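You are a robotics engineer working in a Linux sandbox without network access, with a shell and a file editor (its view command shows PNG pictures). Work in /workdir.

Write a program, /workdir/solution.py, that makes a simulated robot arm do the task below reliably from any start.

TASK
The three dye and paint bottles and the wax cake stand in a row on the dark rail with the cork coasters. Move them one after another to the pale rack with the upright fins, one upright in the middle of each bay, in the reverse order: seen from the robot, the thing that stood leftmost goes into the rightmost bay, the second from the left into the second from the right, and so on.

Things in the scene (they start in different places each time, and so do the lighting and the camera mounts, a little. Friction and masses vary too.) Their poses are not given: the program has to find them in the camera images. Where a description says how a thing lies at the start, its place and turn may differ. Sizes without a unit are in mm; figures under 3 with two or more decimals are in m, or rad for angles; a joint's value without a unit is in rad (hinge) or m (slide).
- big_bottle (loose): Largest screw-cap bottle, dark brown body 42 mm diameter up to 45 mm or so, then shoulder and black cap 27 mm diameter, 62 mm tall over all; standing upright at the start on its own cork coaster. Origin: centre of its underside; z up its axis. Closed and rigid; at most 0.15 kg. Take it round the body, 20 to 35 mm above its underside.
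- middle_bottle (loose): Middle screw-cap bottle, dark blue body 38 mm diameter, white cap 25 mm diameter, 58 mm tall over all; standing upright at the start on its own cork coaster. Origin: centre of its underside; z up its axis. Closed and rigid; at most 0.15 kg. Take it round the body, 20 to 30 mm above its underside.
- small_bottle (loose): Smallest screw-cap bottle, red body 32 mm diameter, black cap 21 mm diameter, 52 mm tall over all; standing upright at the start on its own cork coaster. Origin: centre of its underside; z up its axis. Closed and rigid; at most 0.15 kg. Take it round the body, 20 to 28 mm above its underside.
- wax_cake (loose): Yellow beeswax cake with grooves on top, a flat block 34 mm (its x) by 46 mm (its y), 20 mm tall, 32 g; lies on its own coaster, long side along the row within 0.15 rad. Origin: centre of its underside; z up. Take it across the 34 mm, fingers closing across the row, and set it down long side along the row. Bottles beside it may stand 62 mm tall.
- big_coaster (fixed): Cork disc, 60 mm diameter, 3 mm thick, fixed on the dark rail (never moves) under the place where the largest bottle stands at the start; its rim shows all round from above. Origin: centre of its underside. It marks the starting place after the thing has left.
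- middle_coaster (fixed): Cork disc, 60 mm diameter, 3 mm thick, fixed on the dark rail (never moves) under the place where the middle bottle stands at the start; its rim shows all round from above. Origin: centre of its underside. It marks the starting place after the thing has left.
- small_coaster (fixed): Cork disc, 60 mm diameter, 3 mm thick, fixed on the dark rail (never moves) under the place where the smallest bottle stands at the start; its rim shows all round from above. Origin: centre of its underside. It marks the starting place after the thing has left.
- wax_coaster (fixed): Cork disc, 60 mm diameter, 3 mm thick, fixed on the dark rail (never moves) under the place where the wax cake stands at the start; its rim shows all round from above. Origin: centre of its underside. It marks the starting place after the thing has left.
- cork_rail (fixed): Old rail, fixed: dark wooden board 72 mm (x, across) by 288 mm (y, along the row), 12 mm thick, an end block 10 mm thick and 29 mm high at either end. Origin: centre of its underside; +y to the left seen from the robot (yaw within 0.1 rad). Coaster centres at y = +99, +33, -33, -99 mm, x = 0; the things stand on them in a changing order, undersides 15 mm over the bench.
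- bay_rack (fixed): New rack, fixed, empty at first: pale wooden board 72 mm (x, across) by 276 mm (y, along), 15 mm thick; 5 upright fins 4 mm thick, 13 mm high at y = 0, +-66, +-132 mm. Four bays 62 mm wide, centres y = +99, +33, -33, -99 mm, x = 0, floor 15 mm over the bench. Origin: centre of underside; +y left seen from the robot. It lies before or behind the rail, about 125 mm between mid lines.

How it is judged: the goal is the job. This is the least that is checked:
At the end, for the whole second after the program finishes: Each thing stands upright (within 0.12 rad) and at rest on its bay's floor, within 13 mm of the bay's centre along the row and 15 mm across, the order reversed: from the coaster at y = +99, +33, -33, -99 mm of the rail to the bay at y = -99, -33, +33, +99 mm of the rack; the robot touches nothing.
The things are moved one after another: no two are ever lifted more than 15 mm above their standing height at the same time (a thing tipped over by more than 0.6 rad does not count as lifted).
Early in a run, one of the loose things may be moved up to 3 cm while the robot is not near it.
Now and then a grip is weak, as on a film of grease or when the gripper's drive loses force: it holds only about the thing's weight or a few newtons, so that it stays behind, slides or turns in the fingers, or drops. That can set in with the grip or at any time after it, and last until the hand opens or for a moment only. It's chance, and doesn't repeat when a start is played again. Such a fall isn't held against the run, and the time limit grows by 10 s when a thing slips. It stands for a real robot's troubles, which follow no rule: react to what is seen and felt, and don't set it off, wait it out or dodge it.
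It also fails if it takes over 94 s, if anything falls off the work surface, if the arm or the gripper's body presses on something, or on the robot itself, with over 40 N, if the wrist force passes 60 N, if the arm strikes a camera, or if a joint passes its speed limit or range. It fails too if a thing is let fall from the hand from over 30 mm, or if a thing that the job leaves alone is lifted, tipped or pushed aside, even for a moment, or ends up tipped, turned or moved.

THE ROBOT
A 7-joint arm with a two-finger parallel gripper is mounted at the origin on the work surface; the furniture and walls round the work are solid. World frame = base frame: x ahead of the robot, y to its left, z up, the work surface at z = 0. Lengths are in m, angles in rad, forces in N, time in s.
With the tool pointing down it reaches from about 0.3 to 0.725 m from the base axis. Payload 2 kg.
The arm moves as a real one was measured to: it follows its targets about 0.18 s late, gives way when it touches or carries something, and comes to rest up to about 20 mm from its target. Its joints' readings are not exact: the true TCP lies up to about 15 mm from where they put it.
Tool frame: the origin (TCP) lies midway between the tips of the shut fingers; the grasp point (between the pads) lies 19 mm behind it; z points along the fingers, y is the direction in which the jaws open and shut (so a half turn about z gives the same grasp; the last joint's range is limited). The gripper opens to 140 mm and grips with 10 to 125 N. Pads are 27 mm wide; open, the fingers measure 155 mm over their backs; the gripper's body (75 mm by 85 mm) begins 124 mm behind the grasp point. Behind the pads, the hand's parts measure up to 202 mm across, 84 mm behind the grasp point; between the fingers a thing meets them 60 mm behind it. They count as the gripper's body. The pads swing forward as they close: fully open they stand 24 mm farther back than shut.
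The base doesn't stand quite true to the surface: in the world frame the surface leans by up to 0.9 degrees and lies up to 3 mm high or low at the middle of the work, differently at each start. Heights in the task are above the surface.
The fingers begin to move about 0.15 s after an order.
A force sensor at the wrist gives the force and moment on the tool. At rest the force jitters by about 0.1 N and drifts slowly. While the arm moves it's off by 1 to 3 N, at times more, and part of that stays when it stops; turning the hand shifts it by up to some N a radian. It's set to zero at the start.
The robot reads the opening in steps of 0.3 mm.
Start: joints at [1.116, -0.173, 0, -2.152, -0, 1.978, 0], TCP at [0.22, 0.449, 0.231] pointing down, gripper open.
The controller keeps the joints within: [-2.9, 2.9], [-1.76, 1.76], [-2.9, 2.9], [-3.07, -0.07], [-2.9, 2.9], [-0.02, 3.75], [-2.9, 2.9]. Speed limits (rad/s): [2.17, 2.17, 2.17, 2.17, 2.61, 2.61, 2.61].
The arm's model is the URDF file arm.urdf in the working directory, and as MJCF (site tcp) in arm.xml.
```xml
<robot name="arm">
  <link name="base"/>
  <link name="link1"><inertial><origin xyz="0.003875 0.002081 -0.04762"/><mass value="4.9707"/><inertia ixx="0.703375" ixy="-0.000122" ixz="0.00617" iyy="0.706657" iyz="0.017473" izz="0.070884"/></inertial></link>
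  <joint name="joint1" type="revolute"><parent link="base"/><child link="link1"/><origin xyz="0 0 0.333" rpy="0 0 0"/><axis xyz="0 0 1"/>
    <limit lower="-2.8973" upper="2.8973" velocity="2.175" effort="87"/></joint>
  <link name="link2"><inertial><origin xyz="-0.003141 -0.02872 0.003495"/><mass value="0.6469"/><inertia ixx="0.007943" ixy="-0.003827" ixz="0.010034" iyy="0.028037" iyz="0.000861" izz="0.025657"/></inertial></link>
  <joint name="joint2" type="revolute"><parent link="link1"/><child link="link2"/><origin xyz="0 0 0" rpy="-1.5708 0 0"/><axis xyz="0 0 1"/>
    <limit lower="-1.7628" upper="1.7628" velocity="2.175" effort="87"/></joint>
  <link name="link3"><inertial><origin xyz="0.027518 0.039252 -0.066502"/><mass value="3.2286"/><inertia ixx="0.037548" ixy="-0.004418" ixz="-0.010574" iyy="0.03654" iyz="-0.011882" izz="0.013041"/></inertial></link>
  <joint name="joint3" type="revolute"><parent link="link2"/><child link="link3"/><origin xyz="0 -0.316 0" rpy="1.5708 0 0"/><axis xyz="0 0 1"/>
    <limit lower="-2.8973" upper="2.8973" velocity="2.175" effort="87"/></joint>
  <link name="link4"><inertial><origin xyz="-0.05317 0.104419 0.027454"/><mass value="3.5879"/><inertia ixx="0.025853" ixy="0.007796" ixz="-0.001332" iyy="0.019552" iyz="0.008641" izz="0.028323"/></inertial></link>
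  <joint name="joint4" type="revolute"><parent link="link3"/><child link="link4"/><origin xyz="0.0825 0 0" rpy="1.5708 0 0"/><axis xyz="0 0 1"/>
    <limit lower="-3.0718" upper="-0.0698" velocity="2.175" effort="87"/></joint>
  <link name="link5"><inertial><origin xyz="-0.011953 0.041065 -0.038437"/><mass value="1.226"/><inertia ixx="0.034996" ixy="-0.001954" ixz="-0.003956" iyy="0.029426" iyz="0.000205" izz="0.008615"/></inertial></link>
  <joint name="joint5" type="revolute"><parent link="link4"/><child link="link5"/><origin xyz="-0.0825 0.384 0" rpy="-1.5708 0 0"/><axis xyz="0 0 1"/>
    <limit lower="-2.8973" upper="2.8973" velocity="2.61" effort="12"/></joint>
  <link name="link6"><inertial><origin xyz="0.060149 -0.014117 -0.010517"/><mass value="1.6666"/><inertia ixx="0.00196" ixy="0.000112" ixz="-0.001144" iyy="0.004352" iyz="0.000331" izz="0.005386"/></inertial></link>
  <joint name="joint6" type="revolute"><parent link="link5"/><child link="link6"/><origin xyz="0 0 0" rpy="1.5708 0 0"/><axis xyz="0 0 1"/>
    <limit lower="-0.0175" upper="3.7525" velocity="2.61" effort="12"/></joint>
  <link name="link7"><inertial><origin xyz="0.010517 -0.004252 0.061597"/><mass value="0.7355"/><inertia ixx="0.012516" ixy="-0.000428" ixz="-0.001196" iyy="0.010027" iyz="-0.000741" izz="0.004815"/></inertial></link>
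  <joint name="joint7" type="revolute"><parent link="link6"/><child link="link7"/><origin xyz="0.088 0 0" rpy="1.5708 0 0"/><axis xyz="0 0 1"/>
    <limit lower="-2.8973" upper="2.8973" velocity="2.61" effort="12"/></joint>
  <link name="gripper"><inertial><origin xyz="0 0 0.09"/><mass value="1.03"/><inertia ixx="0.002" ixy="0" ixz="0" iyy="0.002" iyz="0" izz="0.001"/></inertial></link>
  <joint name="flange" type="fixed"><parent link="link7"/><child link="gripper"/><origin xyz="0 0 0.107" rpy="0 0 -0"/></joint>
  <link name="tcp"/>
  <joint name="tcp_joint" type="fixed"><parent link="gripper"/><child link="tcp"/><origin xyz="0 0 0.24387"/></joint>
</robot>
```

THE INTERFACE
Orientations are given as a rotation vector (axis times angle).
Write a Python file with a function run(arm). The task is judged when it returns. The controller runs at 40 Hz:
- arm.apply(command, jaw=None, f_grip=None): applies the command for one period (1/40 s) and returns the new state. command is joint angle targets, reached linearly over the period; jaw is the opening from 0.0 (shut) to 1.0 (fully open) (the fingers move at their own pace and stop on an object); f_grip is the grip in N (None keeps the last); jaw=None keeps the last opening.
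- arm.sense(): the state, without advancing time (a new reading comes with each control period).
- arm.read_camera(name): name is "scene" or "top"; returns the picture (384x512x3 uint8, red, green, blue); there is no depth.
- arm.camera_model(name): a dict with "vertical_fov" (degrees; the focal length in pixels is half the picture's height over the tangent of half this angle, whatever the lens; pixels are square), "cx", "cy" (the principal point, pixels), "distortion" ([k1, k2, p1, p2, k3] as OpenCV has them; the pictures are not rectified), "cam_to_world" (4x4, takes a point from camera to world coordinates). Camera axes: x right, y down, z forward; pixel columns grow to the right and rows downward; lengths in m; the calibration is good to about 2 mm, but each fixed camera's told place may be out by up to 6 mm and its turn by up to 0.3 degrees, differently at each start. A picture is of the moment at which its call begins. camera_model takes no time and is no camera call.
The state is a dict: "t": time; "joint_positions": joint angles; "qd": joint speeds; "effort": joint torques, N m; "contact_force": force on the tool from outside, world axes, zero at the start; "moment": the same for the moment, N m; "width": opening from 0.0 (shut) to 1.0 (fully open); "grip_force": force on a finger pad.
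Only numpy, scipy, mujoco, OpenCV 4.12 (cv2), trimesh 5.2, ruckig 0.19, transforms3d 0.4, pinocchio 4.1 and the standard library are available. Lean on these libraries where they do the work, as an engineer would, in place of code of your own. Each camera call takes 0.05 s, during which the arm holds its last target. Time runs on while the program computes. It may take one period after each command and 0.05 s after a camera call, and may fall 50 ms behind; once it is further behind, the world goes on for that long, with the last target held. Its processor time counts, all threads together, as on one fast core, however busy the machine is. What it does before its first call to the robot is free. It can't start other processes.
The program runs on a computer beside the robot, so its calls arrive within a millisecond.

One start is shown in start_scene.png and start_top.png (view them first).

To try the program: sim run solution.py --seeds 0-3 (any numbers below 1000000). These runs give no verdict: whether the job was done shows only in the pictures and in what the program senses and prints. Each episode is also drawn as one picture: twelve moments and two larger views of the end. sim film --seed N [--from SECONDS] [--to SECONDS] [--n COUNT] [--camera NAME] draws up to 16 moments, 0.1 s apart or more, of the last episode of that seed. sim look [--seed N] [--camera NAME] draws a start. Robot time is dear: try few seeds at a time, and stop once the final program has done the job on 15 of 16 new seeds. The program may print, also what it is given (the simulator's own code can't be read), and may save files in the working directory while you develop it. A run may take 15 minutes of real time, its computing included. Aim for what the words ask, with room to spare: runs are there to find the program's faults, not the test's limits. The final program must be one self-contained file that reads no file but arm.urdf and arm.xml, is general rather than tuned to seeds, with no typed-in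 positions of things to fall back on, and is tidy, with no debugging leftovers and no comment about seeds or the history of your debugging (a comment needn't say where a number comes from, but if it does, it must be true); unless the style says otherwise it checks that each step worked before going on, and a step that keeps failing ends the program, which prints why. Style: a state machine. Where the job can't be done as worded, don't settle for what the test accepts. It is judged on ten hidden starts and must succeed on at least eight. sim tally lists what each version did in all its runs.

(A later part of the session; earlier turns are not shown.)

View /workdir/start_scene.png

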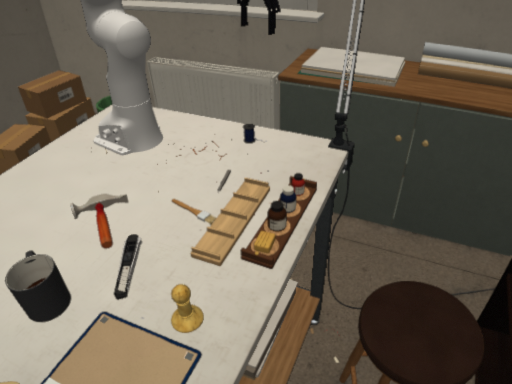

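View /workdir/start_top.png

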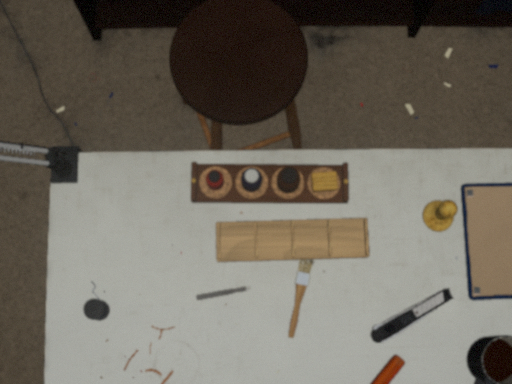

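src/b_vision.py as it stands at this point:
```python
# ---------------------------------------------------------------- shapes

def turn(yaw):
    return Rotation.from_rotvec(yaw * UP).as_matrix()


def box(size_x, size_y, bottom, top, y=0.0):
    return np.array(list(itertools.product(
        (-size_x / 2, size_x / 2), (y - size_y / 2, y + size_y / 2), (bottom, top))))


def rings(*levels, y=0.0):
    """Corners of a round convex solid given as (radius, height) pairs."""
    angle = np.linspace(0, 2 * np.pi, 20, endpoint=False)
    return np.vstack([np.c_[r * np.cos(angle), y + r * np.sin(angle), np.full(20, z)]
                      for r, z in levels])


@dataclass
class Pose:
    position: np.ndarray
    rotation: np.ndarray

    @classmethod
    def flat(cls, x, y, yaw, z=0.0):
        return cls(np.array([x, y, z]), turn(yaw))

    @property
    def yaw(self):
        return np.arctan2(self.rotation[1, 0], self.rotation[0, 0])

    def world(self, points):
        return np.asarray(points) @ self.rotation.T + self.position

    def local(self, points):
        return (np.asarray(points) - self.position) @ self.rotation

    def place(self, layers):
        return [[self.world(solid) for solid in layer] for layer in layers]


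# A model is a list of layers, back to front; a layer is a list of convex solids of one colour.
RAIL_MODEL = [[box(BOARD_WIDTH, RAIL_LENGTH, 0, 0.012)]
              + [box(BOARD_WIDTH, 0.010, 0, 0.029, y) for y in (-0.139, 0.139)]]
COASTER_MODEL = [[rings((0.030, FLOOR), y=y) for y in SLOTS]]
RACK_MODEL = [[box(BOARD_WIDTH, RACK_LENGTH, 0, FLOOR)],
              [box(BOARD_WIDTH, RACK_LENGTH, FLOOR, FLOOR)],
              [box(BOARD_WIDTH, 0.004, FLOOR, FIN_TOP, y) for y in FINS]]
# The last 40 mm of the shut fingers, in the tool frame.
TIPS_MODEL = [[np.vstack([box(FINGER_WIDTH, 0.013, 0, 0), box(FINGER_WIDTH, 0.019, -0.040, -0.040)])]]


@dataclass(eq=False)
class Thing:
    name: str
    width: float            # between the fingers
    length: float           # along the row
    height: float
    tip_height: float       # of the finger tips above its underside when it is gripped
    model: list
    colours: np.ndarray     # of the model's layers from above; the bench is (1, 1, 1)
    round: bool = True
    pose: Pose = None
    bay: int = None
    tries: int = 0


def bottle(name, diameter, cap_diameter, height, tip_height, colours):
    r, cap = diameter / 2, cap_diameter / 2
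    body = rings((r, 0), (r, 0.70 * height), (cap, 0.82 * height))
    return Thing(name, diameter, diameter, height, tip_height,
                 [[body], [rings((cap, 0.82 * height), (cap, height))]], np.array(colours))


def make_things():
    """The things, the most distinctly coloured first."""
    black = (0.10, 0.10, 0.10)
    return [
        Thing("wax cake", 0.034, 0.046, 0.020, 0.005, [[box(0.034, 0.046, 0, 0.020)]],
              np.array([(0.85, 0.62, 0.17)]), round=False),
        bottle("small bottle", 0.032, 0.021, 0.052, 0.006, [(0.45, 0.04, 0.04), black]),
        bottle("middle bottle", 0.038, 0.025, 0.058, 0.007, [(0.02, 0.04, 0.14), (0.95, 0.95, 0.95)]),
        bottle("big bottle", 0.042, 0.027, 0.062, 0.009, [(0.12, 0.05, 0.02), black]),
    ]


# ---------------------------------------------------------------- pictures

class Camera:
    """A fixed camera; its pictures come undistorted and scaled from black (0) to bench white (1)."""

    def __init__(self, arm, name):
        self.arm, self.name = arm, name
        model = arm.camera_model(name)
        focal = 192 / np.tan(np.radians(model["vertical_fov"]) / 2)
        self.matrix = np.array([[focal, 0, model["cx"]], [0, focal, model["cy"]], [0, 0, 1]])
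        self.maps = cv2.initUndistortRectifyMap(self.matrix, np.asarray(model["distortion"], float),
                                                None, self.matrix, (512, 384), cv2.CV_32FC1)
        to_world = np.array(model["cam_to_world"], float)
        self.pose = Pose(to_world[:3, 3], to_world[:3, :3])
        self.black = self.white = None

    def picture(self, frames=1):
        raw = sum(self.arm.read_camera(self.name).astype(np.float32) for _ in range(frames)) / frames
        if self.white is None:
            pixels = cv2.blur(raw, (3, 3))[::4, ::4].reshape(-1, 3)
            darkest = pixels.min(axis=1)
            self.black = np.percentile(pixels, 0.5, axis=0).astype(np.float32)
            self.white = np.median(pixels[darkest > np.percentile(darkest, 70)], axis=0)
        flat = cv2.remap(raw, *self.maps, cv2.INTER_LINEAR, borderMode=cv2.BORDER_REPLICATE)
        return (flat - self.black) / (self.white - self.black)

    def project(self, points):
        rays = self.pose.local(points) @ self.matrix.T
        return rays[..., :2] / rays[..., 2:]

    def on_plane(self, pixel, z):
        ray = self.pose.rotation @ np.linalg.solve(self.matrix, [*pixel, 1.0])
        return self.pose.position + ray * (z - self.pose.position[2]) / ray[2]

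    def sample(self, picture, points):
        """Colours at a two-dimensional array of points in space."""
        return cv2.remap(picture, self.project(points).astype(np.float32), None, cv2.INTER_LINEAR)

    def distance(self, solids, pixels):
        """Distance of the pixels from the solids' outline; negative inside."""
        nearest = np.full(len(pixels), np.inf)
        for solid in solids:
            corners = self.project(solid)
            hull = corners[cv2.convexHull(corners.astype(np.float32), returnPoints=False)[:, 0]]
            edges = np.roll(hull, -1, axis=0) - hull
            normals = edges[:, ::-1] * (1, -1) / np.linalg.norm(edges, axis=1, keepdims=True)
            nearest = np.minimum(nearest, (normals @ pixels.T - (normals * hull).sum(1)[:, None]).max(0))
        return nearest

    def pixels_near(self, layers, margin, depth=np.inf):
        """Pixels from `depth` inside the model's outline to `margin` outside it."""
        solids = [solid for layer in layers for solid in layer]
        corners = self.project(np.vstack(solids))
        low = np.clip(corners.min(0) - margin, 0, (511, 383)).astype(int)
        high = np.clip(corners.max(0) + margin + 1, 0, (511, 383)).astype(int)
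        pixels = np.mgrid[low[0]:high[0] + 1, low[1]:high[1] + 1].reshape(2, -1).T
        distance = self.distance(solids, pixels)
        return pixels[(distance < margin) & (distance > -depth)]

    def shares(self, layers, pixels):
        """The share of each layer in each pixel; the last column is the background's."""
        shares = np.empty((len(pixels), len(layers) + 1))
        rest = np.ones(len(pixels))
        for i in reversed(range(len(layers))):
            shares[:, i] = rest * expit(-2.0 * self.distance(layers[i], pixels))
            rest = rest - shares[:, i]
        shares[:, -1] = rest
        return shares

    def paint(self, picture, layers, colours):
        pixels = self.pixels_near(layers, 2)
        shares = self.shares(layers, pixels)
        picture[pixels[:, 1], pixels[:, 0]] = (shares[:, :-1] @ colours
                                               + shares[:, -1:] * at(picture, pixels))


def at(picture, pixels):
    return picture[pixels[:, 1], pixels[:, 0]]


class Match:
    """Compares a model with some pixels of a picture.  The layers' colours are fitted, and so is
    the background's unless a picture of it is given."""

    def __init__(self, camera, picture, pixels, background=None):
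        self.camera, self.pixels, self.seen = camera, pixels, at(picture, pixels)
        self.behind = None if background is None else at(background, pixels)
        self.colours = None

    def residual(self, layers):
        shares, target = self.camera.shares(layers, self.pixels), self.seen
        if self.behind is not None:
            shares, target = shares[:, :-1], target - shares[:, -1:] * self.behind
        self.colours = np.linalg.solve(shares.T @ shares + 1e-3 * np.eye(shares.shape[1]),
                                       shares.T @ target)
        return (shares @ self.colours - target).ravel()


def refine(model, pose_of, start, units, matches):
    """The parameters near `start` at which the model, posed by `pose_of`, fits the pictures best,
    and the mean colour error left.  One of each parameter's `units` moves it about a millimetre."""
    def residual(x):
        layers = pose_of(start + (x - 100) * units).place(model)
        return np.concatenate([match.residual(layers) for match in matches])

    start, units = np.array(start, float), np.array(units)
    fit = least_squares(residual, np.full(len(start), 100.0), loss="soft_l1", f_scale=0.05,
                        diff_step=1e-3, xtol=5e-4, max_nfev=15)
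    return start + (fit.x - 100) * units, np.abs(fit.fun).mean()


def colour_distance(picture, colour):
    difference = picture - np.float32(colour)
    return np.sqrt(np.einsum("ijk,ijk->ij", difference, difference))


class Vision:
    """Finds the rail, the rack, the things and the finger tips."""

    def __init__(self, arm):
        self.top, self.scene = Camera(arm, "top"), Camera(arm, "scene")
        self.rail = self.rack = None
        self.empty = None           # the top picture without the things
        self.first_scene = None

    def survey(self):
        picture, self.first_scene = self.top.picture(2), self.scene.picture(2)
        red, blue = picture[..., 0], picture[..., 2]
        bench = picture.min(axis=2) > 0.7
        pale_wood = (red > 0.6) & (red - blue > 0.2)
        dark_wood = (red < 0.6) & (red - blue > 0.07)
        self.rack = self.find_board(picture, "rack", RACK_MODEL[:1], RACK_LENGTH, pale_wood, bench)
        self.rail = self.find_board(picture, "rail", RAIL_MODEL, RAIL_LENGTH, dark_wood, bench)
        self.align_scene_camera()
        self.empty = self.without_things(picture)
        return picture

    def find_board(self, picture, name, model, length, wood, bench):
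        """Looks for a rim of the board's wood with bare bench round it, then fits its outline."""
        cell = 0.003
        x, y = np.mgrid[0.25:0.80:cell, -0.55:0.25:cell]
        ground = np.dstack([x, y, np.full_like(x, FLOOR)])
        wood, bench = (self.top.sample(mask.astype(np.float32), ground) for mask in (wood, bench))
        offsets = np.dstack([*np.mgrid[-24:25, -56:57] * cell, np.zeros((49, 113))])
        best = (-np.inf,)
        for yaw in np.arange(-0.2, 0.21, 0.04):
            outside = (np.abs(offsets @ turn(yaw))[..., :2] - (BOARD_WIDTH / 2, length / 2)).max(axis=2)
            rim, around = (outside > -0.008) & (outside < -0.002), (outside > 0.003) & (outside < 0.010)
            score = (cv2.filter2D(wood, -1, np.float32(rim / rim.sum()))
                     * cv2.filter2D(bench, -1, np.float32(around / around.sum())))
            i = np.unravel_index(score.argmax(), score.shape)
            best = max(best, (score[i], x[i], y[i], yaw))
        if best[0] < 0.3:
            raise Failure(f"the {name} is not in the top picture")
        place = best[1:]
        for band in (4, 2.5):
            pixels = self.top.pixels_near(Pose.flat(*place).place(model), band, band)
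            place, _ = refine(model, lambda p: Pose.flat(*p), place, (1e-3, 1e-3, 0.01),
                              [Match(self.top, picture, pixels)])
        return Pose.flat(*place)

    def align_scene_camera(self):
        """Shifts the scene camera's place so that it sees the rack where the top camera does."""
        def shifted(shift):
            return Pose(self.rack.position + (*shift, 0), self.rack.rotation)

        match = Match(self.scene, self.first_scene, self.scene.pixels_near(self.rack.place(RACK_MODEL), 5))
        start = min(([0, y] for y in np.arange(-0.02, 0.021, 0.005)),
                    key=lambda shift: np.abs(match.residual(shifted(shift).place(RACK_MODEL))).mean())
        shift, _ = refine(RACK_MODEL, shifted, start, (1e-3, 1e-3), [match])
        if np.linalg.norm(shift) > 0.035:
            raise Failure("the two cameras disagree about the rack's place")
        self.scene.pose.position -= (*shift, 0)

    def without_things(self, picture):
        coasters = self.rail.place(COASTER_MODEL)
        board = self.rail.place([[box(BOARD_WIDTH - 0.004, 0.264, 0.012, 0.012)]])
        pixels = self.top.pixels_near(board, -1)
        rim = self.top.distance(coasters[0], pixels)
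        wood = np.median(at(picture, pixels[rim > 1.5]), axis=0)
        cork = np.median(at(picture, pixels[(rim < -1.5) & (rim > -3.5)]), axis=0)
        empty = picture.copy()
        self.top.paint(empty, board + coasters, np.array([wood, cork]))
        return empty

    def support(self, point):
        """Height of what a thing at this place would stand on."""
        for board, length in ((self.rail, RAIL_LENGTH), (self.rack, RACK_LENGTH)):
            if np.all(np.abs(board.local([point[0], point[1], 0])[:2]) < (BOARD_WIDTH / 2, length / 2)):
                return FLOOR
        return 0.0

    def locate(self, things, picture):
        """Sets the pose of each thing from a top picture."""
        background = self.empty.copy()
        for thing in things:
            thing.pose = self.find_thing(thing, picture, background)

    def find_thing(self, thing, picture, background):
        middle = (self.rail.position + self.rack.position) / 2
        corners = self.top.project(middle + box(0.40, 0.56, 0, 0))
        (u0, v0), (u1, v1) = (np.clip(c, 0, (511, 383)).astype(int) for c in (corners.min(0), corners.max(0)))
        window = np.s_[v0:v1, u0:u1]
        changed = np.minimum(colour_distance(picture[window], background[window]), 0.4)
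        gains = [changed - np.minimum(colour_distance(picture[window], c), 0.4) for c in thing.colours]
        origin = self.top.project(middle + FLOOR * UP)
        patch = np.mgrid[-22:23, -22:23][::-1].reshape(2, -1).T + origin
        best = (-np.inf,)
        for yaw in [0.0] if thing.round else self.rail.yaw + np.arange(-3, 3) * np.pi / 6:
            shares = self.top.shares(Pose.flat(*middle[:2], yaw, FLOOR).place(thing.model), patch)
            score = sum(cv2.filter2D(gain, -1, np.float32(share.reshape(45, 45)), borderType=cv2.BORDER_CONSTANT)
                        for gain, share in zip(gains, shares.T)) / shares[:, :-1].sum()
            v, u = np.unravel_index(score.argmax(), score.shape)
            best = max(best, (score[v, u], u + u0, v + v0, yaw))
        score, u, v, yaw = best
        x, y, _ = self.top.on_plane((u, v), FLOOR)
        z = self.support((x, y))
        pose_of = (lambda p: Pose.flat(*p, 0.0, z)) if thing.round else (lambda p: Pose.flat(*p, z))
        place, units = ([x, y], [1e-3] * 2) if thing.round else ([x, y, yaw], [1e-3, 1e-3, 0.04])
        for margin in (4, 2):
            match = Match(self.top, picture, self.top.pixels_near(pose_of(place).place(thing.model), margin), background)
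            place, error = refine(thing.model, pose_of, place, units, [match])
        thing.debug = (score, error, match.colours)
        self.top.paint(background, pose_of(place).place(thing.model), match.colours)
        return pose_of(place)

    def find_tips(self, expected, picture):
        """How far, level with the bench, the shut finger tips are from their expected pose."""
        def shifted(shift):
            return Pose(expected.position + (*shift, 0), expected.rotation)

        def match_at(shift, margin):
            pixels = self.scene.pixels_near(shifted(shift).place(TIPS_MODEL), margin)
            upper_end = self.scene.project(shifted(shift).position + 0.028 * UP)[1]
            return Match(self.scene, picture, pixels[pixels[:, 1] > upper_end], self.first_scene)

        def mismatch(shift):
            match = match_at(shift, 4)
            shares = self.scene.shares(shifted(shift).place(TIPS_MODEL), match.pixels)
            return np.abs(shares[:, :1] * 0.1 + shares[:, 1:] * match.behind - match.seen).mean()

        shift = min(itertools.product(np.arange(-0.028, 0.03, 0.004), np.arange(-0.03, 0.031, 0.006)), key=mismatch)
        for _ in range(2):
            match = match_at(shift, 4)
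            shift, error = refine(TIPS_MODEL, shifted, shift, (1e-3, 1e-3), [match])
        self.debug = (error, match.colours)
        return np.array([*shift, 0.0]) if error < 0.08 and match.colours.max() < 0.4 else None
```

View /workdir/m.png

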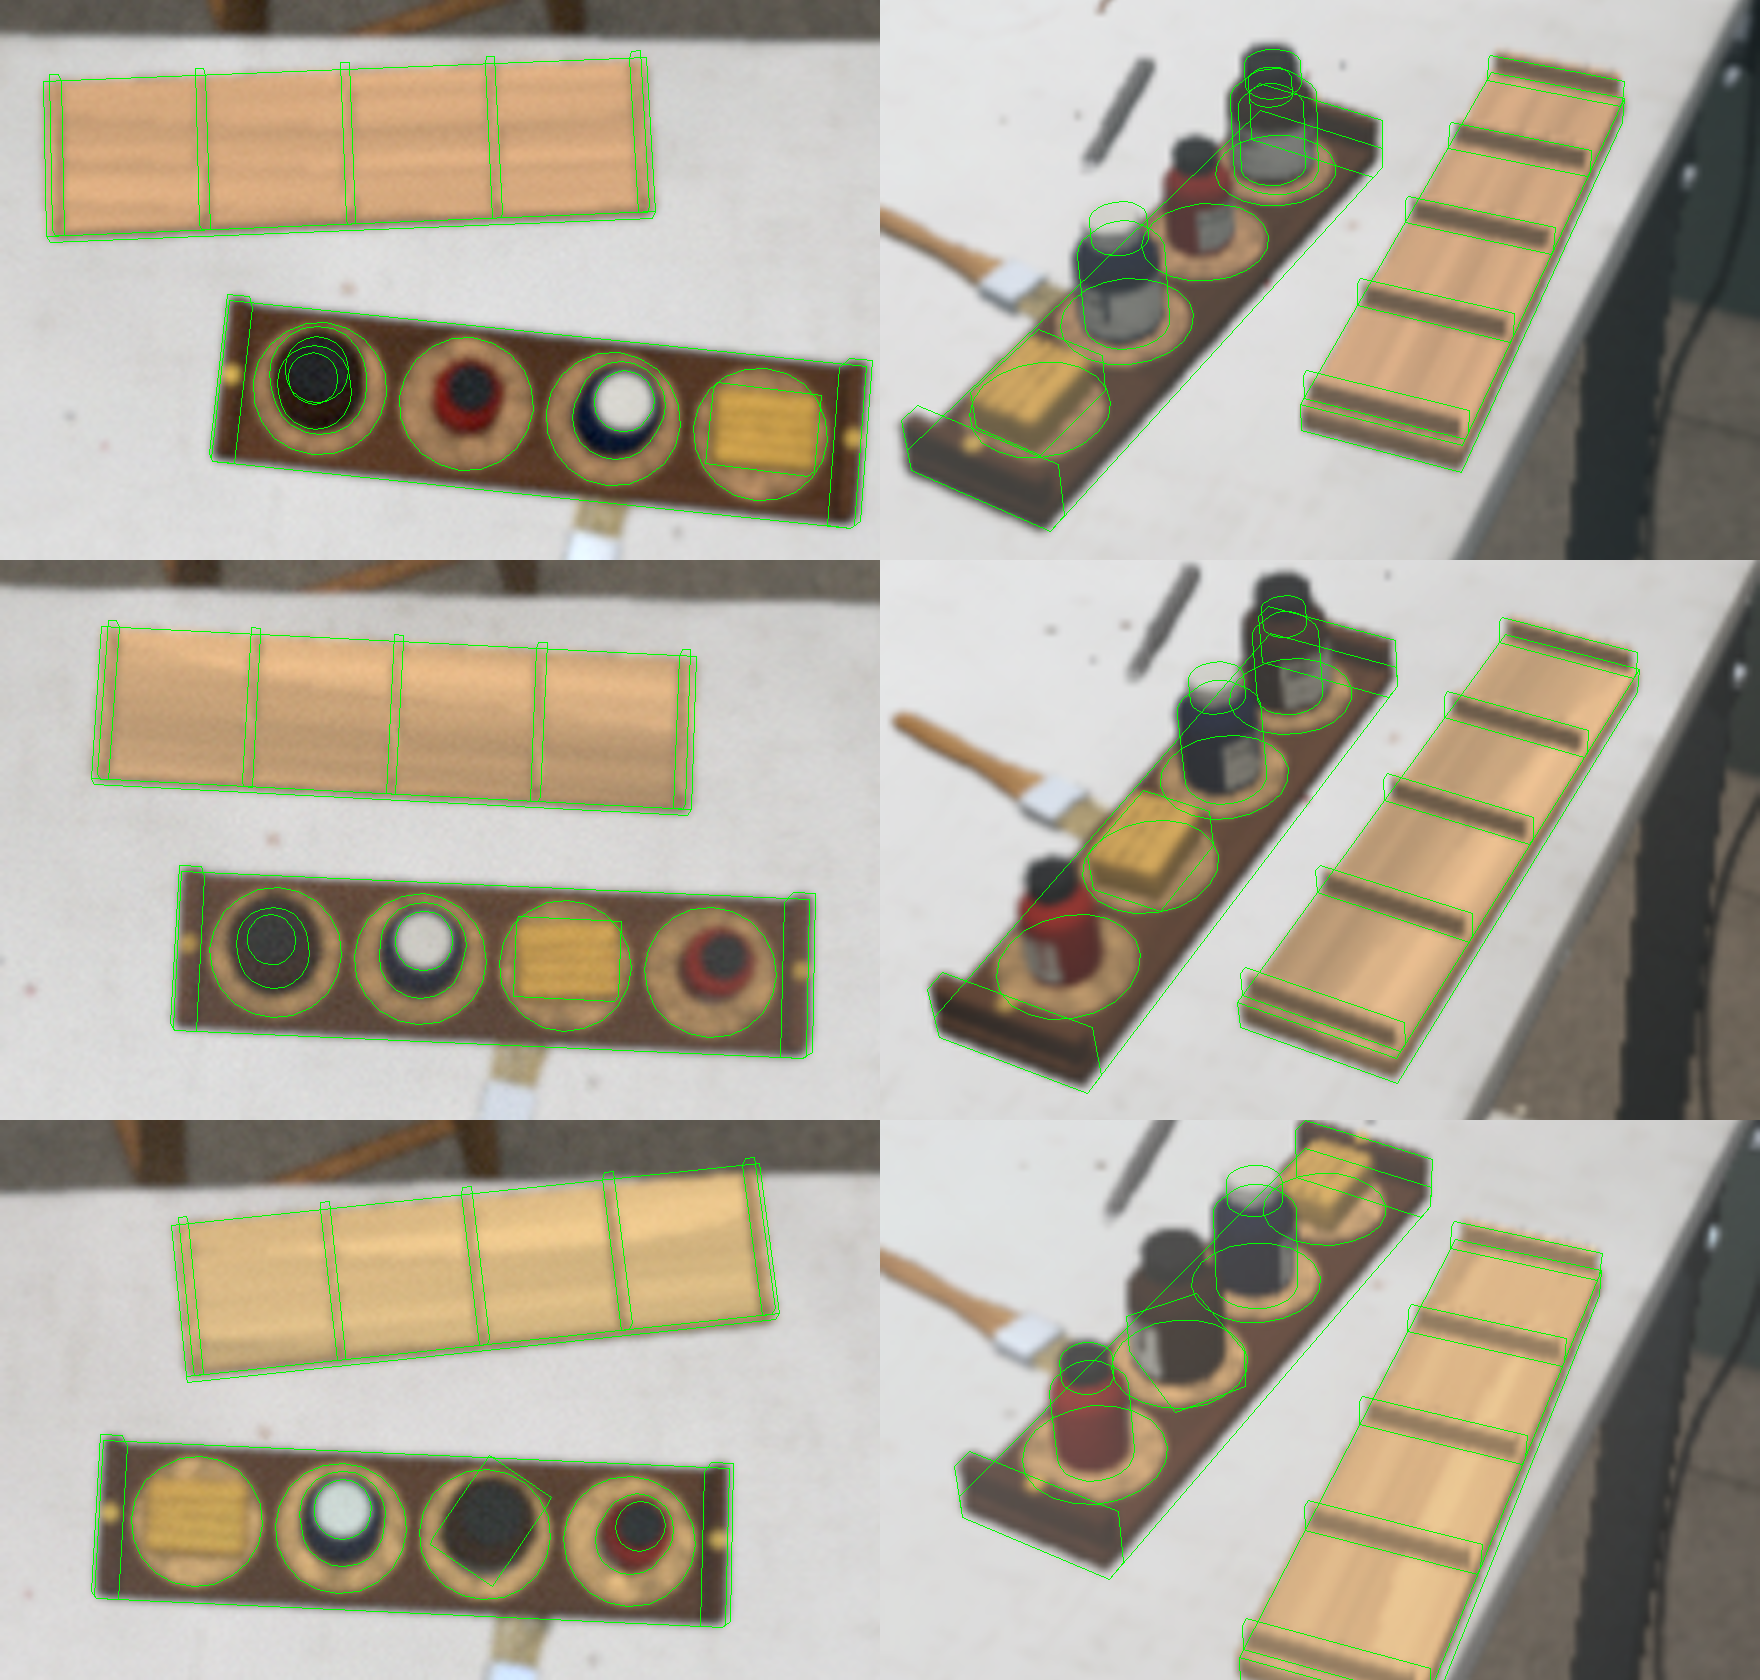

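```bash
cd /workdir; python - <<'E'
s=open('src/b_vision.py').read()
s=s.replace('''def colour_distance(picture, colour):
    difference = picture - np.float32(colour)
''','''def colour_distance(picture, colour):
    """Counts hue for more than brightness, which changes with the sheen of a surface."""
    weights = np.float32([[0.15, 0.15, 0.15], [1.5, -1.5, 0], [0, 1.5, -1.5]])
    difference = cv2.transform(picture - np.float32(colour), weights)
''')
s=s.replace('''        changed = np.minimum(colour_distance(picture[window], background[window]), 0.4)
        gains = [changed - np.minimum(colour_distance(picture[window], c), 0.4) for c in thing.colours]
''','''        smooth = cv2.blur(picture[window], (3, 3))
        changed = colour_distance(smooth, cv2.blur(background[window], (3, 3)))
        unlike = [colour_distance(smooth, colour) for colour in thing.colours]
        gains = [(changed - d) / (changed + d + 0.05) for d in unlike]
''')
s=s.replace("black = (0.10, 0.10, 0.10)","black = (0.16, 0.16, 0.16)").replace("(0.85, 0.62, 0.17)","(0.85, 0.65, 0.29)").replace("(0.45, 0.04, 0.04)","(0.46, 0.16, 0.13)").replace("(0.02, 0.04, 0.14), (0.95, 0.95, 0.95)","(0.13, 0.15, 0.21), (0.88, 0.88, 0.86)").replace("(0.12, 0.05, 0.02)","(0.21, 0.14, 0.11)")
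s=s.replace("box(BOARD_WIDTH, 0.004, FLOOR","box(0.066, 0.004, FLOOR").replace("expit(-2.0 *","expit(-1.7 *")
s=s.replace("        score, u, v, yaw = best\n","        second=score.copy();cv2.circle(second,(int(best[1]-u0),int(best[2]-v0)),14,-1,-1)\n        score, u, v, yaw = best\n").replace("(score, error, match.colours)","(score, second.max(),error, match.colours)")
open('src/b_vision.py','w').write(s)
E
cat src/a_head.py src/b_vision.py > vis.py; sed -i 's/debug\[:2\]/debug[:3]/; s/debug\[2\]/debug[3]/' t_vis.py; OMP_NUM_THREADS=1 python t_vis.py | sort -k1,1 -s | grep -v '^[0-9]'
```

```text
     big bottle [ 0.03 98.98 15.  ] [ 0.1   0.09 -0.15  0.04] [0.2  0.13 0.07 0.11 0.12 0.13]
     big bottle [ 1.92 32.46 15.  ] [-0.09  0.09 -0.14  0.04] [0.18 0.1  0.07 0.07 0.09 0.11]
     big bottle [ 0.48 32.79 15.  ] [ 0.09  0.02 -0.15  0.05] [0.23 0.15 0.09 0.09 0.1  0.11]
     big bottle [ 0.86 98.91 15.  ] [-0.02  0.04 -0.15  0.05] [0.21 0.15 0.11 0.11 0.12 0.13]
     big bottle [  0.79 -99.08  15.  ] [ 0.09  0.02 -0.16  0.04] [0.25 0.16 0.09 0.1  0.11 0.11]
     big bottle [  1.83 -99.66  15.  ] [ 0.05  0.03 -0.15  0.05] [0.24 0.16 0.1  0.11 0.11 0.11]
     big bottle [ 0.22 98.81 15.  ] [ 0.02 -0.04 -0.16  0.02] [0.31 0.25 0.21 0.24 0.24 0.24]
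     big bottle [  0.59 -33.48  15.  ] [ 0.05  0.06 -0.15  0.04] [0.2  0.11 0.06 0.08 0.09 0.1 ]
     big bottle [ 0.23 99.44 15.  ] [-0.06  0.05 -0.16  0.03] [0.21 0.11 0.05 0.11 0.11 0.13]
     big bottle [ 1.45 99.6  15.  ] [-0.06  0.09 -0.15  0.05] [0.19 0.11 0.05 0.11 0.11 0.11]
     big bottle [  1.23 -33.44  15.  ] [ 0.07 -0.02 -0.15  0.04] [0.31 0.26 0.21 0.21 0.22 0.22]
     big bottle [ 0.18 33.04 15.  ] [ 0.09  0.03 -0.15  0.04] [0.23 0.14 0.08 0.11 0.11 0.12]
     big bottle [ 0.7  99.94 15.  ] [ 0.07  0.09 -0.15  0.05] [0.2  0.11 0.06 0.11 0.11 0.11]
     big bottle [ 1.09 99.61 15.  ] [ 0.05  0.12 -0.16  0.03] [0.2  0.15 0.13 0.13 0.15 0.17]
     big bottle [ 1.81 99.6  15.  ] [-0.08  0.07 -0.13  0.06] [0.26 0.18 0.13 0.12 0.12 0.12]
     big bottle [ 0.84 33.95 15.  ] [ 0.09 -0.05 -0.15  0.03] [0.33 0.27 0.23 0.24 0.23 0.23]
     middle bottle [  0.8  -33.62  15.  ] [ 0.1   0.42 -0.17  0.04] [0.11 0.12 0.17 0.94 0.94 0.91]
     middle bottle [ 1.9  98.76 15.  ] [-0.09  0.47 -0.17  0.06] [0.07 0.08 0.13 0.89 0.9  0.89]
     middle bottle [  0.56 -99.88  15.  ] [ 0.09  0.39 -0.17  0.05] [0.11 0.11 0.15 0.89 0.89 0.86]
     middle bottle [  0.7  -33.74  15.  ] [-0.02  0.44 -0.17  0.06] [0.11 0.13 0.18 0.97 0.95 0.92]
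     middle bottle [  1.12 -32.97  15.  ] [ 0.09  0.43 -0.18  0.05] [0.11 0.11 0.16 0.91 0.9  0.87]
     middle bottle [  1.71 -33.87  15.  ] [ 0.05  0.44 -0.17  0.06] [0.15 0.15 0.17 0.88 0.87 0.84]
     middle bottle [ 1.06 32.82 15.  ] [ 0.02  0.35 -0.18  0.04] [0.23 0.22 0.24 0.89 0.88 0.85]
     middle bottle [ 0.64 99.13 15.  ] [ 0.05  0.48 -0.17  0.05] [0.05 0.07 0.13 0.89 0.88 0.85]
     middle bottle [ 1.02 33.4  15.  ] [-0.06  0.36 -0.18  0.06] [0.13 0.13 0.15 0.9  0.89 0.95]
     middle bottle [  2.08 -99.29  15.  ] [-0.06  0.47 -0.17  0.06] [0.13 0.13 0.17 0.89 0.88 0.85]
     middle bottle [ 1.16 32.2  15.  ] [ 0.07  0.34 -0.17  0.05] [0.25 0.24 0.25 0.89 0.95 0.93]
     middle bottle [  1.09 -98.83  15.  ] [ 0.09  0.36 -0.18  0.05] [0.13 0.13 0.15 0.89 0.89 0.83]
     middle bottle [ 1.23 33.11 15.  ] [ 0.07  0.45 -0.17  0.06] [0.16 0.15 0.18 0.88 0.87 0.84]
     middle bottle [ 1.88 33.7  15.  ] [ 0.05  0.47 -0.18  0.05] [0.17 0.18 0.21 0.86 0.85 0.82]
     middle bottle [  0.94 -33.4   15.  ] [-0.08  0.46 -0.17  0.06] [0.14 0.14 0.18 0.91 0.92 0.89]
     middle bottle [  1.15 -98.98  15.  ] [ 0.09  0.35 -0.17  0.04] [0.27 0.26 0.27 0.89 0.88 0.85]
     small bottle [-2.64 99.29 15.  ] [0.1  0.28 0.26 0.1 ] [ 0.   -0.02 -0.02  0.13  0.15  0.15]
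     small bottle [ 1.7  32.42 15.  ] [-0.09  0.34  0.27  0.14] [-0.05 -0.07 -0.04  0.08  0.11  0.14]
     small bottle [ 0.9  30.02 15.  ] [0.09 0.31 0.25 0.11] [-0.03 -0.04 -0.02  0.11  0.13  0.14]
     small bottle [  2.2  100.54  15.  ] [-0.02  0.28  0.27  0.1 ] [ 0.01 -0.   -0.    0.12  0.14  0.16]
     small bottle [   0.99 -101.1    15.  ] [0.09 0.28 0.23 0.1 ] [ 0.04 -0.01 -0.01  0.12  0.14  0.15]
     small bottle [   1.93 -100.     15.  ] [0.05 0.34 0.22 0.12] [ 0.04 -0.01 -0.02  0.1   0.12  0.13]
     small bottle [ -0.84 100.72  15.  ] [0.02 0.22 0.19 0.09] [0.15 0.14 0.16 0.26 0.26 0.25]
     small bottle [ -1.19 -33.93  15.  ] [0.05 0.28 0.21 0.13] [ 0.01 -0.04 -0.04  0.08  0.1   0.12]
     small bottle [ -1.15 101.07  15.  ] [-0.06  0.3   0.23  0.13] [ 0.02 -0.04 -0.04  0.12  0.13  0.16]
     small bottle [ -2.02 100.22  15.  ] [-0.06  0.35  0.25  0.13] [ 0.   -0.04 -0.04  0.1   0.11  0.12]
     small bottle [  1.88 -31.65  15.  ] [0.07 0.28 0.25 0.11] [0.09 0.1  0.12 0.23 0.25 0.24]
     small bottle [-0.33 33.07 15.  ] [0.09 0.3  0.23 0.11] [ 0.   -0.03 -0.02  0.14  0.15  0.15]
     small bottle [ -2.65 100.19  15.  ] [0.07 0.36 0.24 0.12] [ 0.   -0.04 -0.04  0.1   0.11  0.12]
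     small bottle [-0.86 98.26 15.  ] [0.05 0.31 0.29 0.12] [0.04 0.04 0.07 0.13 0.15 0.17]
     small bottle [  2.05 102.13  15.  ] [-0.08  0.34  0.25  0.1 ] [0.06 0.01 0.01 0.12 0.14 0.15]
     small bottle [ 0.21 36.33 15.  ] [0.09 0.24 0.21 0.08] [0.17 0.16 0.16 0.25 0.25 0.24]
     wax cake [  0.68 -98.82  15.  ] [-0.02  0.46 -0.18  0.04] [0.85 0.66 0.29]
     wax cake [ -0.83 -32.99  15.  ] [ 0.12  0.34 -0.2   0.05] [0.84 0.64 0.28]
     wax cake [  0.56 -32.3   15.  ] [-0.06  0.42 -0.18  0.04] [0.85 0.65 0.28]
     wax cake [ 0.12 33.19 15.  ] [ 0.01  0.37 -0.2   0.05] [0.85 0.66 0.29]
     wax cake [ 1.55 98.55 15.  ] [ 0.03  0.48 -0.19  0.04] [0.86 0.66 0.29]
     wax cake [-1.6  32.87 15.  ] [ 0.1   0.39 -0.18  0.04] [0.86 0.65 0.29]
     wax cake [  1.6 -33.   15. ] [-0.    0.37 -0.19  0.03] [0.85 0.67 0.34]
     wax cake [ 1.5  32.27 15.  ] [-0.04  0.43 -0.18  0.04] [0.85 0.65 0.29]
     wax cake [  0.49 -98.35  15.  ] [-0.09  0.47 -0.2   0.04] [0.87 0.67 0.3 ]
     wax cake [ -0.78 -32.79  15.  ] [ 0.11  0.38 -0.19  0.04] [0.85 0.65 0.29]
     wax cake [-0.28 97.91 15.  ] [ 0.15  0.19 -0.19  0.03] [0.86 0.69 0.36]
     wax cake [ 1.37 99.42 15.  ] [ 0.02  0.4  -0.18  0.05] [0.84 0.64 0.28]
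     wax cake [ -1.71 -98.12  15.  ] [-0.07  0.4  -0.18  0.05] [0.84 0.64 0.29]
     wax cake [ -0.54 -99.37  15.  ] [ 0.12  0.39 -0.18  0.04] [0.84 0.64 0.31]
     wax cake [ -1.85 -99.47  15.  ] [-0.03  0.32 -0.19  0.05] [0.85 0.67 0.31]
     wax cake [  1.2  -31.93  15.  ] [ 0.01  0.38 -0.18  0.03] [0.86 0.67 0.35]
```

```bash
cd /workdir; python - <<'E'
s=open('src/b_vision.py').read()
a=s.index("def colour_distance");b=s.index("class Vision")
s=s[:a]+'''class Search:
    """Slides a model over the part of a picture round `middle`, to find where it best explains
    the difference between the picture and the background."""

    # Hue counts for more than brightness, which changes with the sheen of a surface.
    WEIGHTS = np.float32([[0.2, 0.2, 0.2], [1.5, -1.5, 0], [0, 1.5, -1.5]])
    HALF = 24

    def __init__(self, camera, picture, background, middle):
        self.camera, self.middle = camera, middle
        corners = np.clip(camera.project(middle + box(0.50, 0.66, 0, 0)), 0, (511, 383)).astype(int)
        self.low, high = corners.min(0), corners.max(0)
        window = np.s_[self.low[1]:high[1], self.low[0]:high[0]]
        behind = background[window] @ self.WEIGHTS.T
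        change = picture[window] @ self.WEIGHTS.T - behind
        self.change_energy = (change ** 2).sum(2)
        self.change = np.dstack([change, (change * behind).sum(2)])
        self.behind = np.dstack([behind, (behind ** 2).sum(2)])

    def best(self, model, colours, rotation):
        """A score up to 1, and the position of the model's origin at the height of `middle`."""
        def slide(image, kernel):
            return cv2.matchTemplate(image, np.float32(kernel).reshape(size, size, -1), cv2.TM_CCORR)

        size = 2 * self.HALF + 1
        patch = np.mgrid[:size, :size][::-1].reshape(2, -1).T - self.HALF + self.camera.project(self.middle)
        shares = self.camera.shares(Pose(self.middle, rotation).place(model), patch)
        cover, paint = 1 - shares[:, -1:], shares[:, :-1] @ colours @ self.WEIGHTS.T
        before = slide(self.change_energy, cover > 0.02)
        after = (before + (paint ** 2).sum() + slide(self.change, 2 * np.c_[-paint, cover])
                 + slide(self.behind, cover * np.c_[-2 * paint, cover]))
        score = (before - after) / (before + after + 0.003 * cover.sum())
        v, u = np.unravel_index(score.argmax(), score.shape)
        self.second=cv2.circle(score.copy(),(int(u),int(v)),14,-1,-1).max()
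        return score[v, u], self.camera.on_plane(self.low + self.HALF + (u, v), self.middle[2])


'''+s[b:]
a=s.index("        corners = self.top.project(middle + box(0.40");b=s.index("        z = self.support((x, y))")
s=s[:a]+'''        search = Search(self.top, picture, background, middle + FLOOR * UP)
        yaws = [0.0] if thing.round else self.rail.yaw + np.arange(-3, 3) * np.pi / 6
        score, (x, y, _), yaw = max(((*search.best(thing.model, thing.colours, turn(yaw)), yaw) for yaw in yaws),
                                    key=lambda found: found[0])
'''+s[b:]
s=s.replace("second.max(),error","search.second,error")
s=s.replace("(0.46, 0.16, 0.13)","(0.50, 0.16, 0.12)").replace("(0.13, 0.15, 0.21)","(0.13, 0.13, 0.18)").replace("(0.21, 0.14, 0.11)","(0.23, 0.15, 0.11)")
open('src/b_vision.py','w').write(s)
E
cat src/a_head.py src/b_vision.py > vis.py; OMP_NUM_THREADS=1 python t_vis.py | sort -k1,1 -s
```

```text
     big bottle [ 0.05 99.01 15.  ] [ 0.1   0.92 -0.    0.04] [0.2  0.12 0.07 0.11 0.12 0.13]
     big bottle [ 1.93 32.46 15.  ] [-0.09  0.93  0.1   0.04] [0.17 0.1  0.07 0.07 0.09 0.11]
     big bottle [ 0.53 32.73 15.  ] [0.09 0.9  0.03 0.05] [0.22 0.14 0.09 0.09 0.1  0.11]
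     big bottle [ 0.87 98.93 15.  ] [-0.02  0.88  0.05  0.05] [0.21 0.15 0.11 0.11 0.12 0.13]
     big bottle [  0.76 -99.09  15.  ] [ 0.09  0.9  -0.05  0.04] [0.25 0.16 0.09 0.11 0.11 0.11]
     big bottle [  1.87 -99.68  15.  ] [0.05 0.89 0.09 0.05] [0.24 0.15 0.1  0.11 0.11 0.11]
     big bottle [ 0.17 98.85 15.  ] [ 0.02  0.86 -0.01  0.02] [0.3  0.25 0.21 0.24 0.24 0.24]
     big bottle [  0.53 -33.51  15.  ] [0.05 0.91 0.06 0.04] [0.19 0.11 0.06 0.08 0.09 0.1 ]
     big bottle [ 0.2  99.44 15.  ] [-0.06  0.89  0.16  0.03] [0.2  0.11 0.05 0.11 0.11 0.13]
     big bottle [ 1.25 99.6  15.  ] [-0.06  0.91  0.07  0.04] [0.18 0.1  0.05 0.11 0.11 0.11]
     big bottle [  1.2  -33.38  15.  ] [ 0.07  0.88 -0.01  0.04] [0.3  0.26 0.21 0.21 0.22 0.22]
     big bottle [ 0.21 33.04 15.  ] [ 0.09  0.89 -0.02  0.04] [0.22 0.14 0.08 0.11 0.11 0.12]
     big bottle [ 0.57 99.92 15.  ] [0.07 0.92 0.19 0.05] [0.19 0.11 0.06 0.11 0.11 0.11]
     big bottle [ 1.01 99.54 15.  ] [0.05 0.93 0.18 0.03] [0.2  0.15 0.13 0.13 0.15 0.17]
     big bottle [ 1.81 99.65 15.  ] [-0.08  0.88  0.08  0.06] [0.25 0.18 0.13 0.12 0.12 0.12]
     big bottle [ 0.78 33.97 15.  ] [ 0.09  0.87 -0.01  0.03] [0.33 0.27 0.23 0.24 0.23 0.23]
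     middle bottle [  0.8  -33.62  15.  ] [0.1  0.84 0.33 0.04] [0.11 0.12 0.17 0.94 0.94 0.91]
     middle bottle [ 1.9  98.76 15.  ] [-0.09  0.89  0.49  0.06] [0.07 0.08 0.13 0.89 0.9  0.89]
     middle bottle [  0.56 -99.88  15.  ] [0.09 0.77 0.42 0.05] [0.11 0.11 0.15 0.89 0.89 0.86]
     middle bottle [  0.7  -33.74  15.  ] [-0.02  0.88  0.37  0.06] [0.11 0.13 0.18 0.97 0.95 0.92]
     middle bottle [  1.12 -32.97  15.  ] [0.09 0.89 0.26 0.05] [0.11 0.11 0.16 0.91 0.9  0.87]
     middle bottle [  1.71 -33.87  15.  ] [0.05 0.85 0.42 0.06] [0.15 0.15 0.17 0.88 0.87 0.84]
     middle bottle [ 1.06 32.82 15.  ] [0.02 0.84 0.4  0.04] [0.23 0.22 0.24 0.89 0.88 0.85]
     middle bottle [ 0.64 99.13 15.  ] [0.05 0.88 0.34 0.05] [0.05 0.07 0.13 0.89 0.88 0.85]
     middle bottle [ 1.02 33.4  15.  ] [-0.06  0.81  0.36  0.06] [0.13 0.13 0.15 0.9  0.89 0.95]
     middle bottle [  2.08 -99.29  15.  ] [-0.06  0.9   0.45  0.06] [0.13 0.13 0.17 0.89 0.88 0.85]
     middle bottle [ 1.16 32.2  15.  ] [0.07 0.82 0.52 0.05] [0.25 0.24 0.25 0.89 0.95 0.93]
     middle bottle [  1.09 -98.83  15.  ] [0.09 0.79 0.33 0.05] [0.13 0.13 0.15 0.89 0.89 0.83]
     middle bottle [ 1.23 33.11 15.  ] [0.07 0.9  0.46 0.06] [0.16 0.15 0.18 0.88 0.87 0.84]
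     middle bottle [ 1.88 33.7  15.  ] [0.05 0.91 0.49 0.05] [0.17 0.18 0.21 0.86 0.85 0.82]
     middle bottle [  0.94 -33.4   15.  ] [-0.08  0.9   0.41  0.06] [0.14 0.14 0.18 0.91 0.92 0.89]
     middle bottle [  1.15 -98.98  15.  ] [0.09 0.78 0.41 0.04] [0.27 0.26 0.27 0.89 0.88 0.85]
     small bottle [-0.57 32.69 15.  ] [0.1  0.74 0.22 0.04] [0.49 0.16 0.1  0.17 0.12 0.14]
     small bottle [ -0.55 -98.51  15.  ] [-0.09  0.69  0.36  0.06] [0.45 0.14 0.09 0.14 0.08 0.11]
     small bottle [-0.64 98.13 15.  ] [0.09 0.71 0.3  0.05] [0.46 0.16 0.1  0.14 0.1  0.11]
     small bottle [ -1.16 -98.49  15.  ] [-0.02  0.73  0.24  0.05] [0.43 0.13 0.08 0.17 0.13 0.14]
     small bottle [ 0.37 32.88 15.  ] [0.09 0.63 0.28 0.04] [0.55 0.16 0.1  0.19 0.11 0.12]
     small bottle [-0.43 98.46 15.  ] [0.05 0.63 0.4  0.06] [0.56 0.23 0.15 0.19 0.11 0.12]
     small bottle [  0.24 -98.8   15.  ] [0.02 0.57 0.13 0.03] [0.52 0.28 0.24 0.3  0.25 0.25]
     small bottle [ -1.12 -99.81  15.  ] [0.05 0.61 0.3  0.05] [0.51 0.15 0.1  0.16 0.09 0.11]
     small bottle [ -0.08 -33.08  15.  ] [-0.06  0.68  0.35  0.05] [0.55 0.17 0.1  0.18 0.11 0.14]
     small bottle [-0.43 33.02 15.  ] [-0.06  0.65  0.38  0.06] [0.5  0.18 0.12 0.19 0.1  0.11]
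     small bottle [  0.47 -99.26  15.  ] [0.07 0.7  0.25 0.04] [0.53 0.28 0.23 0.23 0.21 0.21]
     small bottle [ -0.9  -32.94  15.  ] [0.09 0.63 0.26 0.05] [0.47 0.15 0.09 0.17 0.11 0.12]
     small bottle [ -1.29 -32.47  15.  ] [0.07 0.64 0.36 0.07] [0.5  0.19 0.13 0.18 0.1  0.11]
     small bottle [ -0.37 -33.59  15.  ] [0.05 0.73 0.25 0.04] [0.48 0.2  0.16 0.18 0.15 0.16]
     small bottle [-0.44 32.97 15.  ] [-0.08  0.66  0.35  0.06] [0.55 0.25 0.19 0.18 0.12 0.13]
     small bottle [-0.06 98.93 15.  ] [0.09 0.59 0.16 0.03] [0.56 0.28 0.25 0.3  0.26 0.26]
     wax cake [  0.68 -98.82  15.  ] [-0.02  0.84 -0.37  0.04] [0.85 0.66 0.29]
     wax cake [ -0.83 -32.99  15.  ] [ 0.12  0.65 -0.23  0.05] [0.84 0.64 0.28]
     wax cake [  0.56 -32.3   15.  ] [-0.06  0.77 -0.31  0.04] [0.85 0.65 0.28]
     wax cake [ 0.12 33.19 15.  ] [ 0.01  0.73 -0.3   0.05] [0.85 0.66 0.29]
     wax cake [ 1.55 98.55 15.  ] [ 0.03  0.85 -0.32  0.04] [0.86 0.66 0.29]
     wax cake [-1.6  32.87 15.  ] [ 0.1   0.71 -0.23  0.04] [0.86 0.65 0.29]
     wax cake [  1.6 -33.   15. ] [-0.    0.74 -0.48  0.03] [0.85 0.67 0.34]
     wax cake [ 1.5  32.27 15.  ] [-0.04  0.77 -0.32  0.04] [0.85 0.65 0.29]
     wax cake [  0.49 -98.35  15.  ] [-0.09  0.78 -0.33  0.04] [0.87 0.67 0.3 ]
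     wax cake [ -0.77 -32.79  15.  ] [ 0.11  0.68 -0.22  0.04] [0.85 0.65 0.29]
     wax cake [-0.26 97.9  15.  ] [ 0.15  0.48 -0.33  0.03] [0.86 0.69 0.36]
     wax cake [ 1.37 99.42 15.  ] [ 0.02  0.76 -0.38  0.05] [0.84 0.64 0.28]
     wax cake [ -1.71 -98.12  15.  ] [-0.07  0.71 -0.23  0.05] [0.84 0.64 0.29]
     wax cake [ -0.54 -99.37  15.  ] [ 0.12  0.66 -0.33  0.04] [0.84 0.64 0.31]
     wax cake [ -1.85 -99.47  15.  ] [-0.03  0.67 -0.28  0.05] [0.85 0.67 0.31]
     wax cake [  1.1  -31.93  15.  ] [ 0.04  0.74 -0.46  0.03] [0.86 0.67 0.35]
0 [ 447.52 -223.47] -0.102 [ 568.79 -137.43] 0.042 [  8.53 -10.4    0.  ] 0.21 0.53
1 [ 548.18 -127.41] 0.09 [430.36 -46.3 ] -0.02 [-7.65 10.32  0.  ] 0.25 0.51
10 [ 451.47 -202.13] -0.074 [ 573.25 -234.62] 0.082 [-1.02 -3.88  0.  ] 0.23 0.57
11 [ 434.81 -202.57] -0.094 [ 544.62 -153.89] -0.07 [-6.01  6.3   0.  ] 0.23 0.54
12 [ 563.64 -214.48] -0.067 [457.41 -72.31] -0.08 [-3.06 11.65  0.  ] 0.26 0.54
13 [562.02 -97.53] -0.047 [453.14 -58.86] -0.101 [10.06  2.34  0.  ] 0.19 0.47
14 [ 551.87 -163.57] 0.079 [ 447.52 -171.82] 0.046 [1.37 4.43 0.  ] 0.19 0.48
15 [447.94 -99.49] -0.092 [ 554.52 -189.15] -0.032 [-1.27 11.85  0.  ] 0.24 0.5
2 [ 448.98 -197.02] -0.086 [ 580.83 -135.07] -0.115 [8.43 0.09 0.  ] 0.23 0.52
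3 [ 568.7  -233.32] 0.017 [ 441.32 -234.09] -0.067 [-3.63  3.62  0.  ] 0.22 0.53
4 [ 446.87 -148.88] -0.09 [ 548.67 -170.88] -0.068 [1.01 1.04 0.  ] 0.2 0.5
5 [ 565.62 -226.68] -0.05 [ 448.66 -102.65] -0.098 [1.11 2.91 0.  ] 0.22 0.5
6 [ 443.91 -239.69] -0.022 [ 556.64 -192.72] -0.028 [ 0.29 -5.82  0.  ] 0.23 0.55
7 [552.07 -99.77] -0.052 [424.98 -77.53] 0.066 [ 0.06 -4.84  0.  ] 0.23 0.57
8 [435.65 -74.59] 0.057 [ 562.27 -208.8 ] -0.024 [-5.41  1.76  0.  ] 0.24 0.6
9 [ 568.89 -102.89] 0.056 [ 455.6  -189.58] 0.081 [10.28 -0.86  0.  ] 0.23 0.55
```

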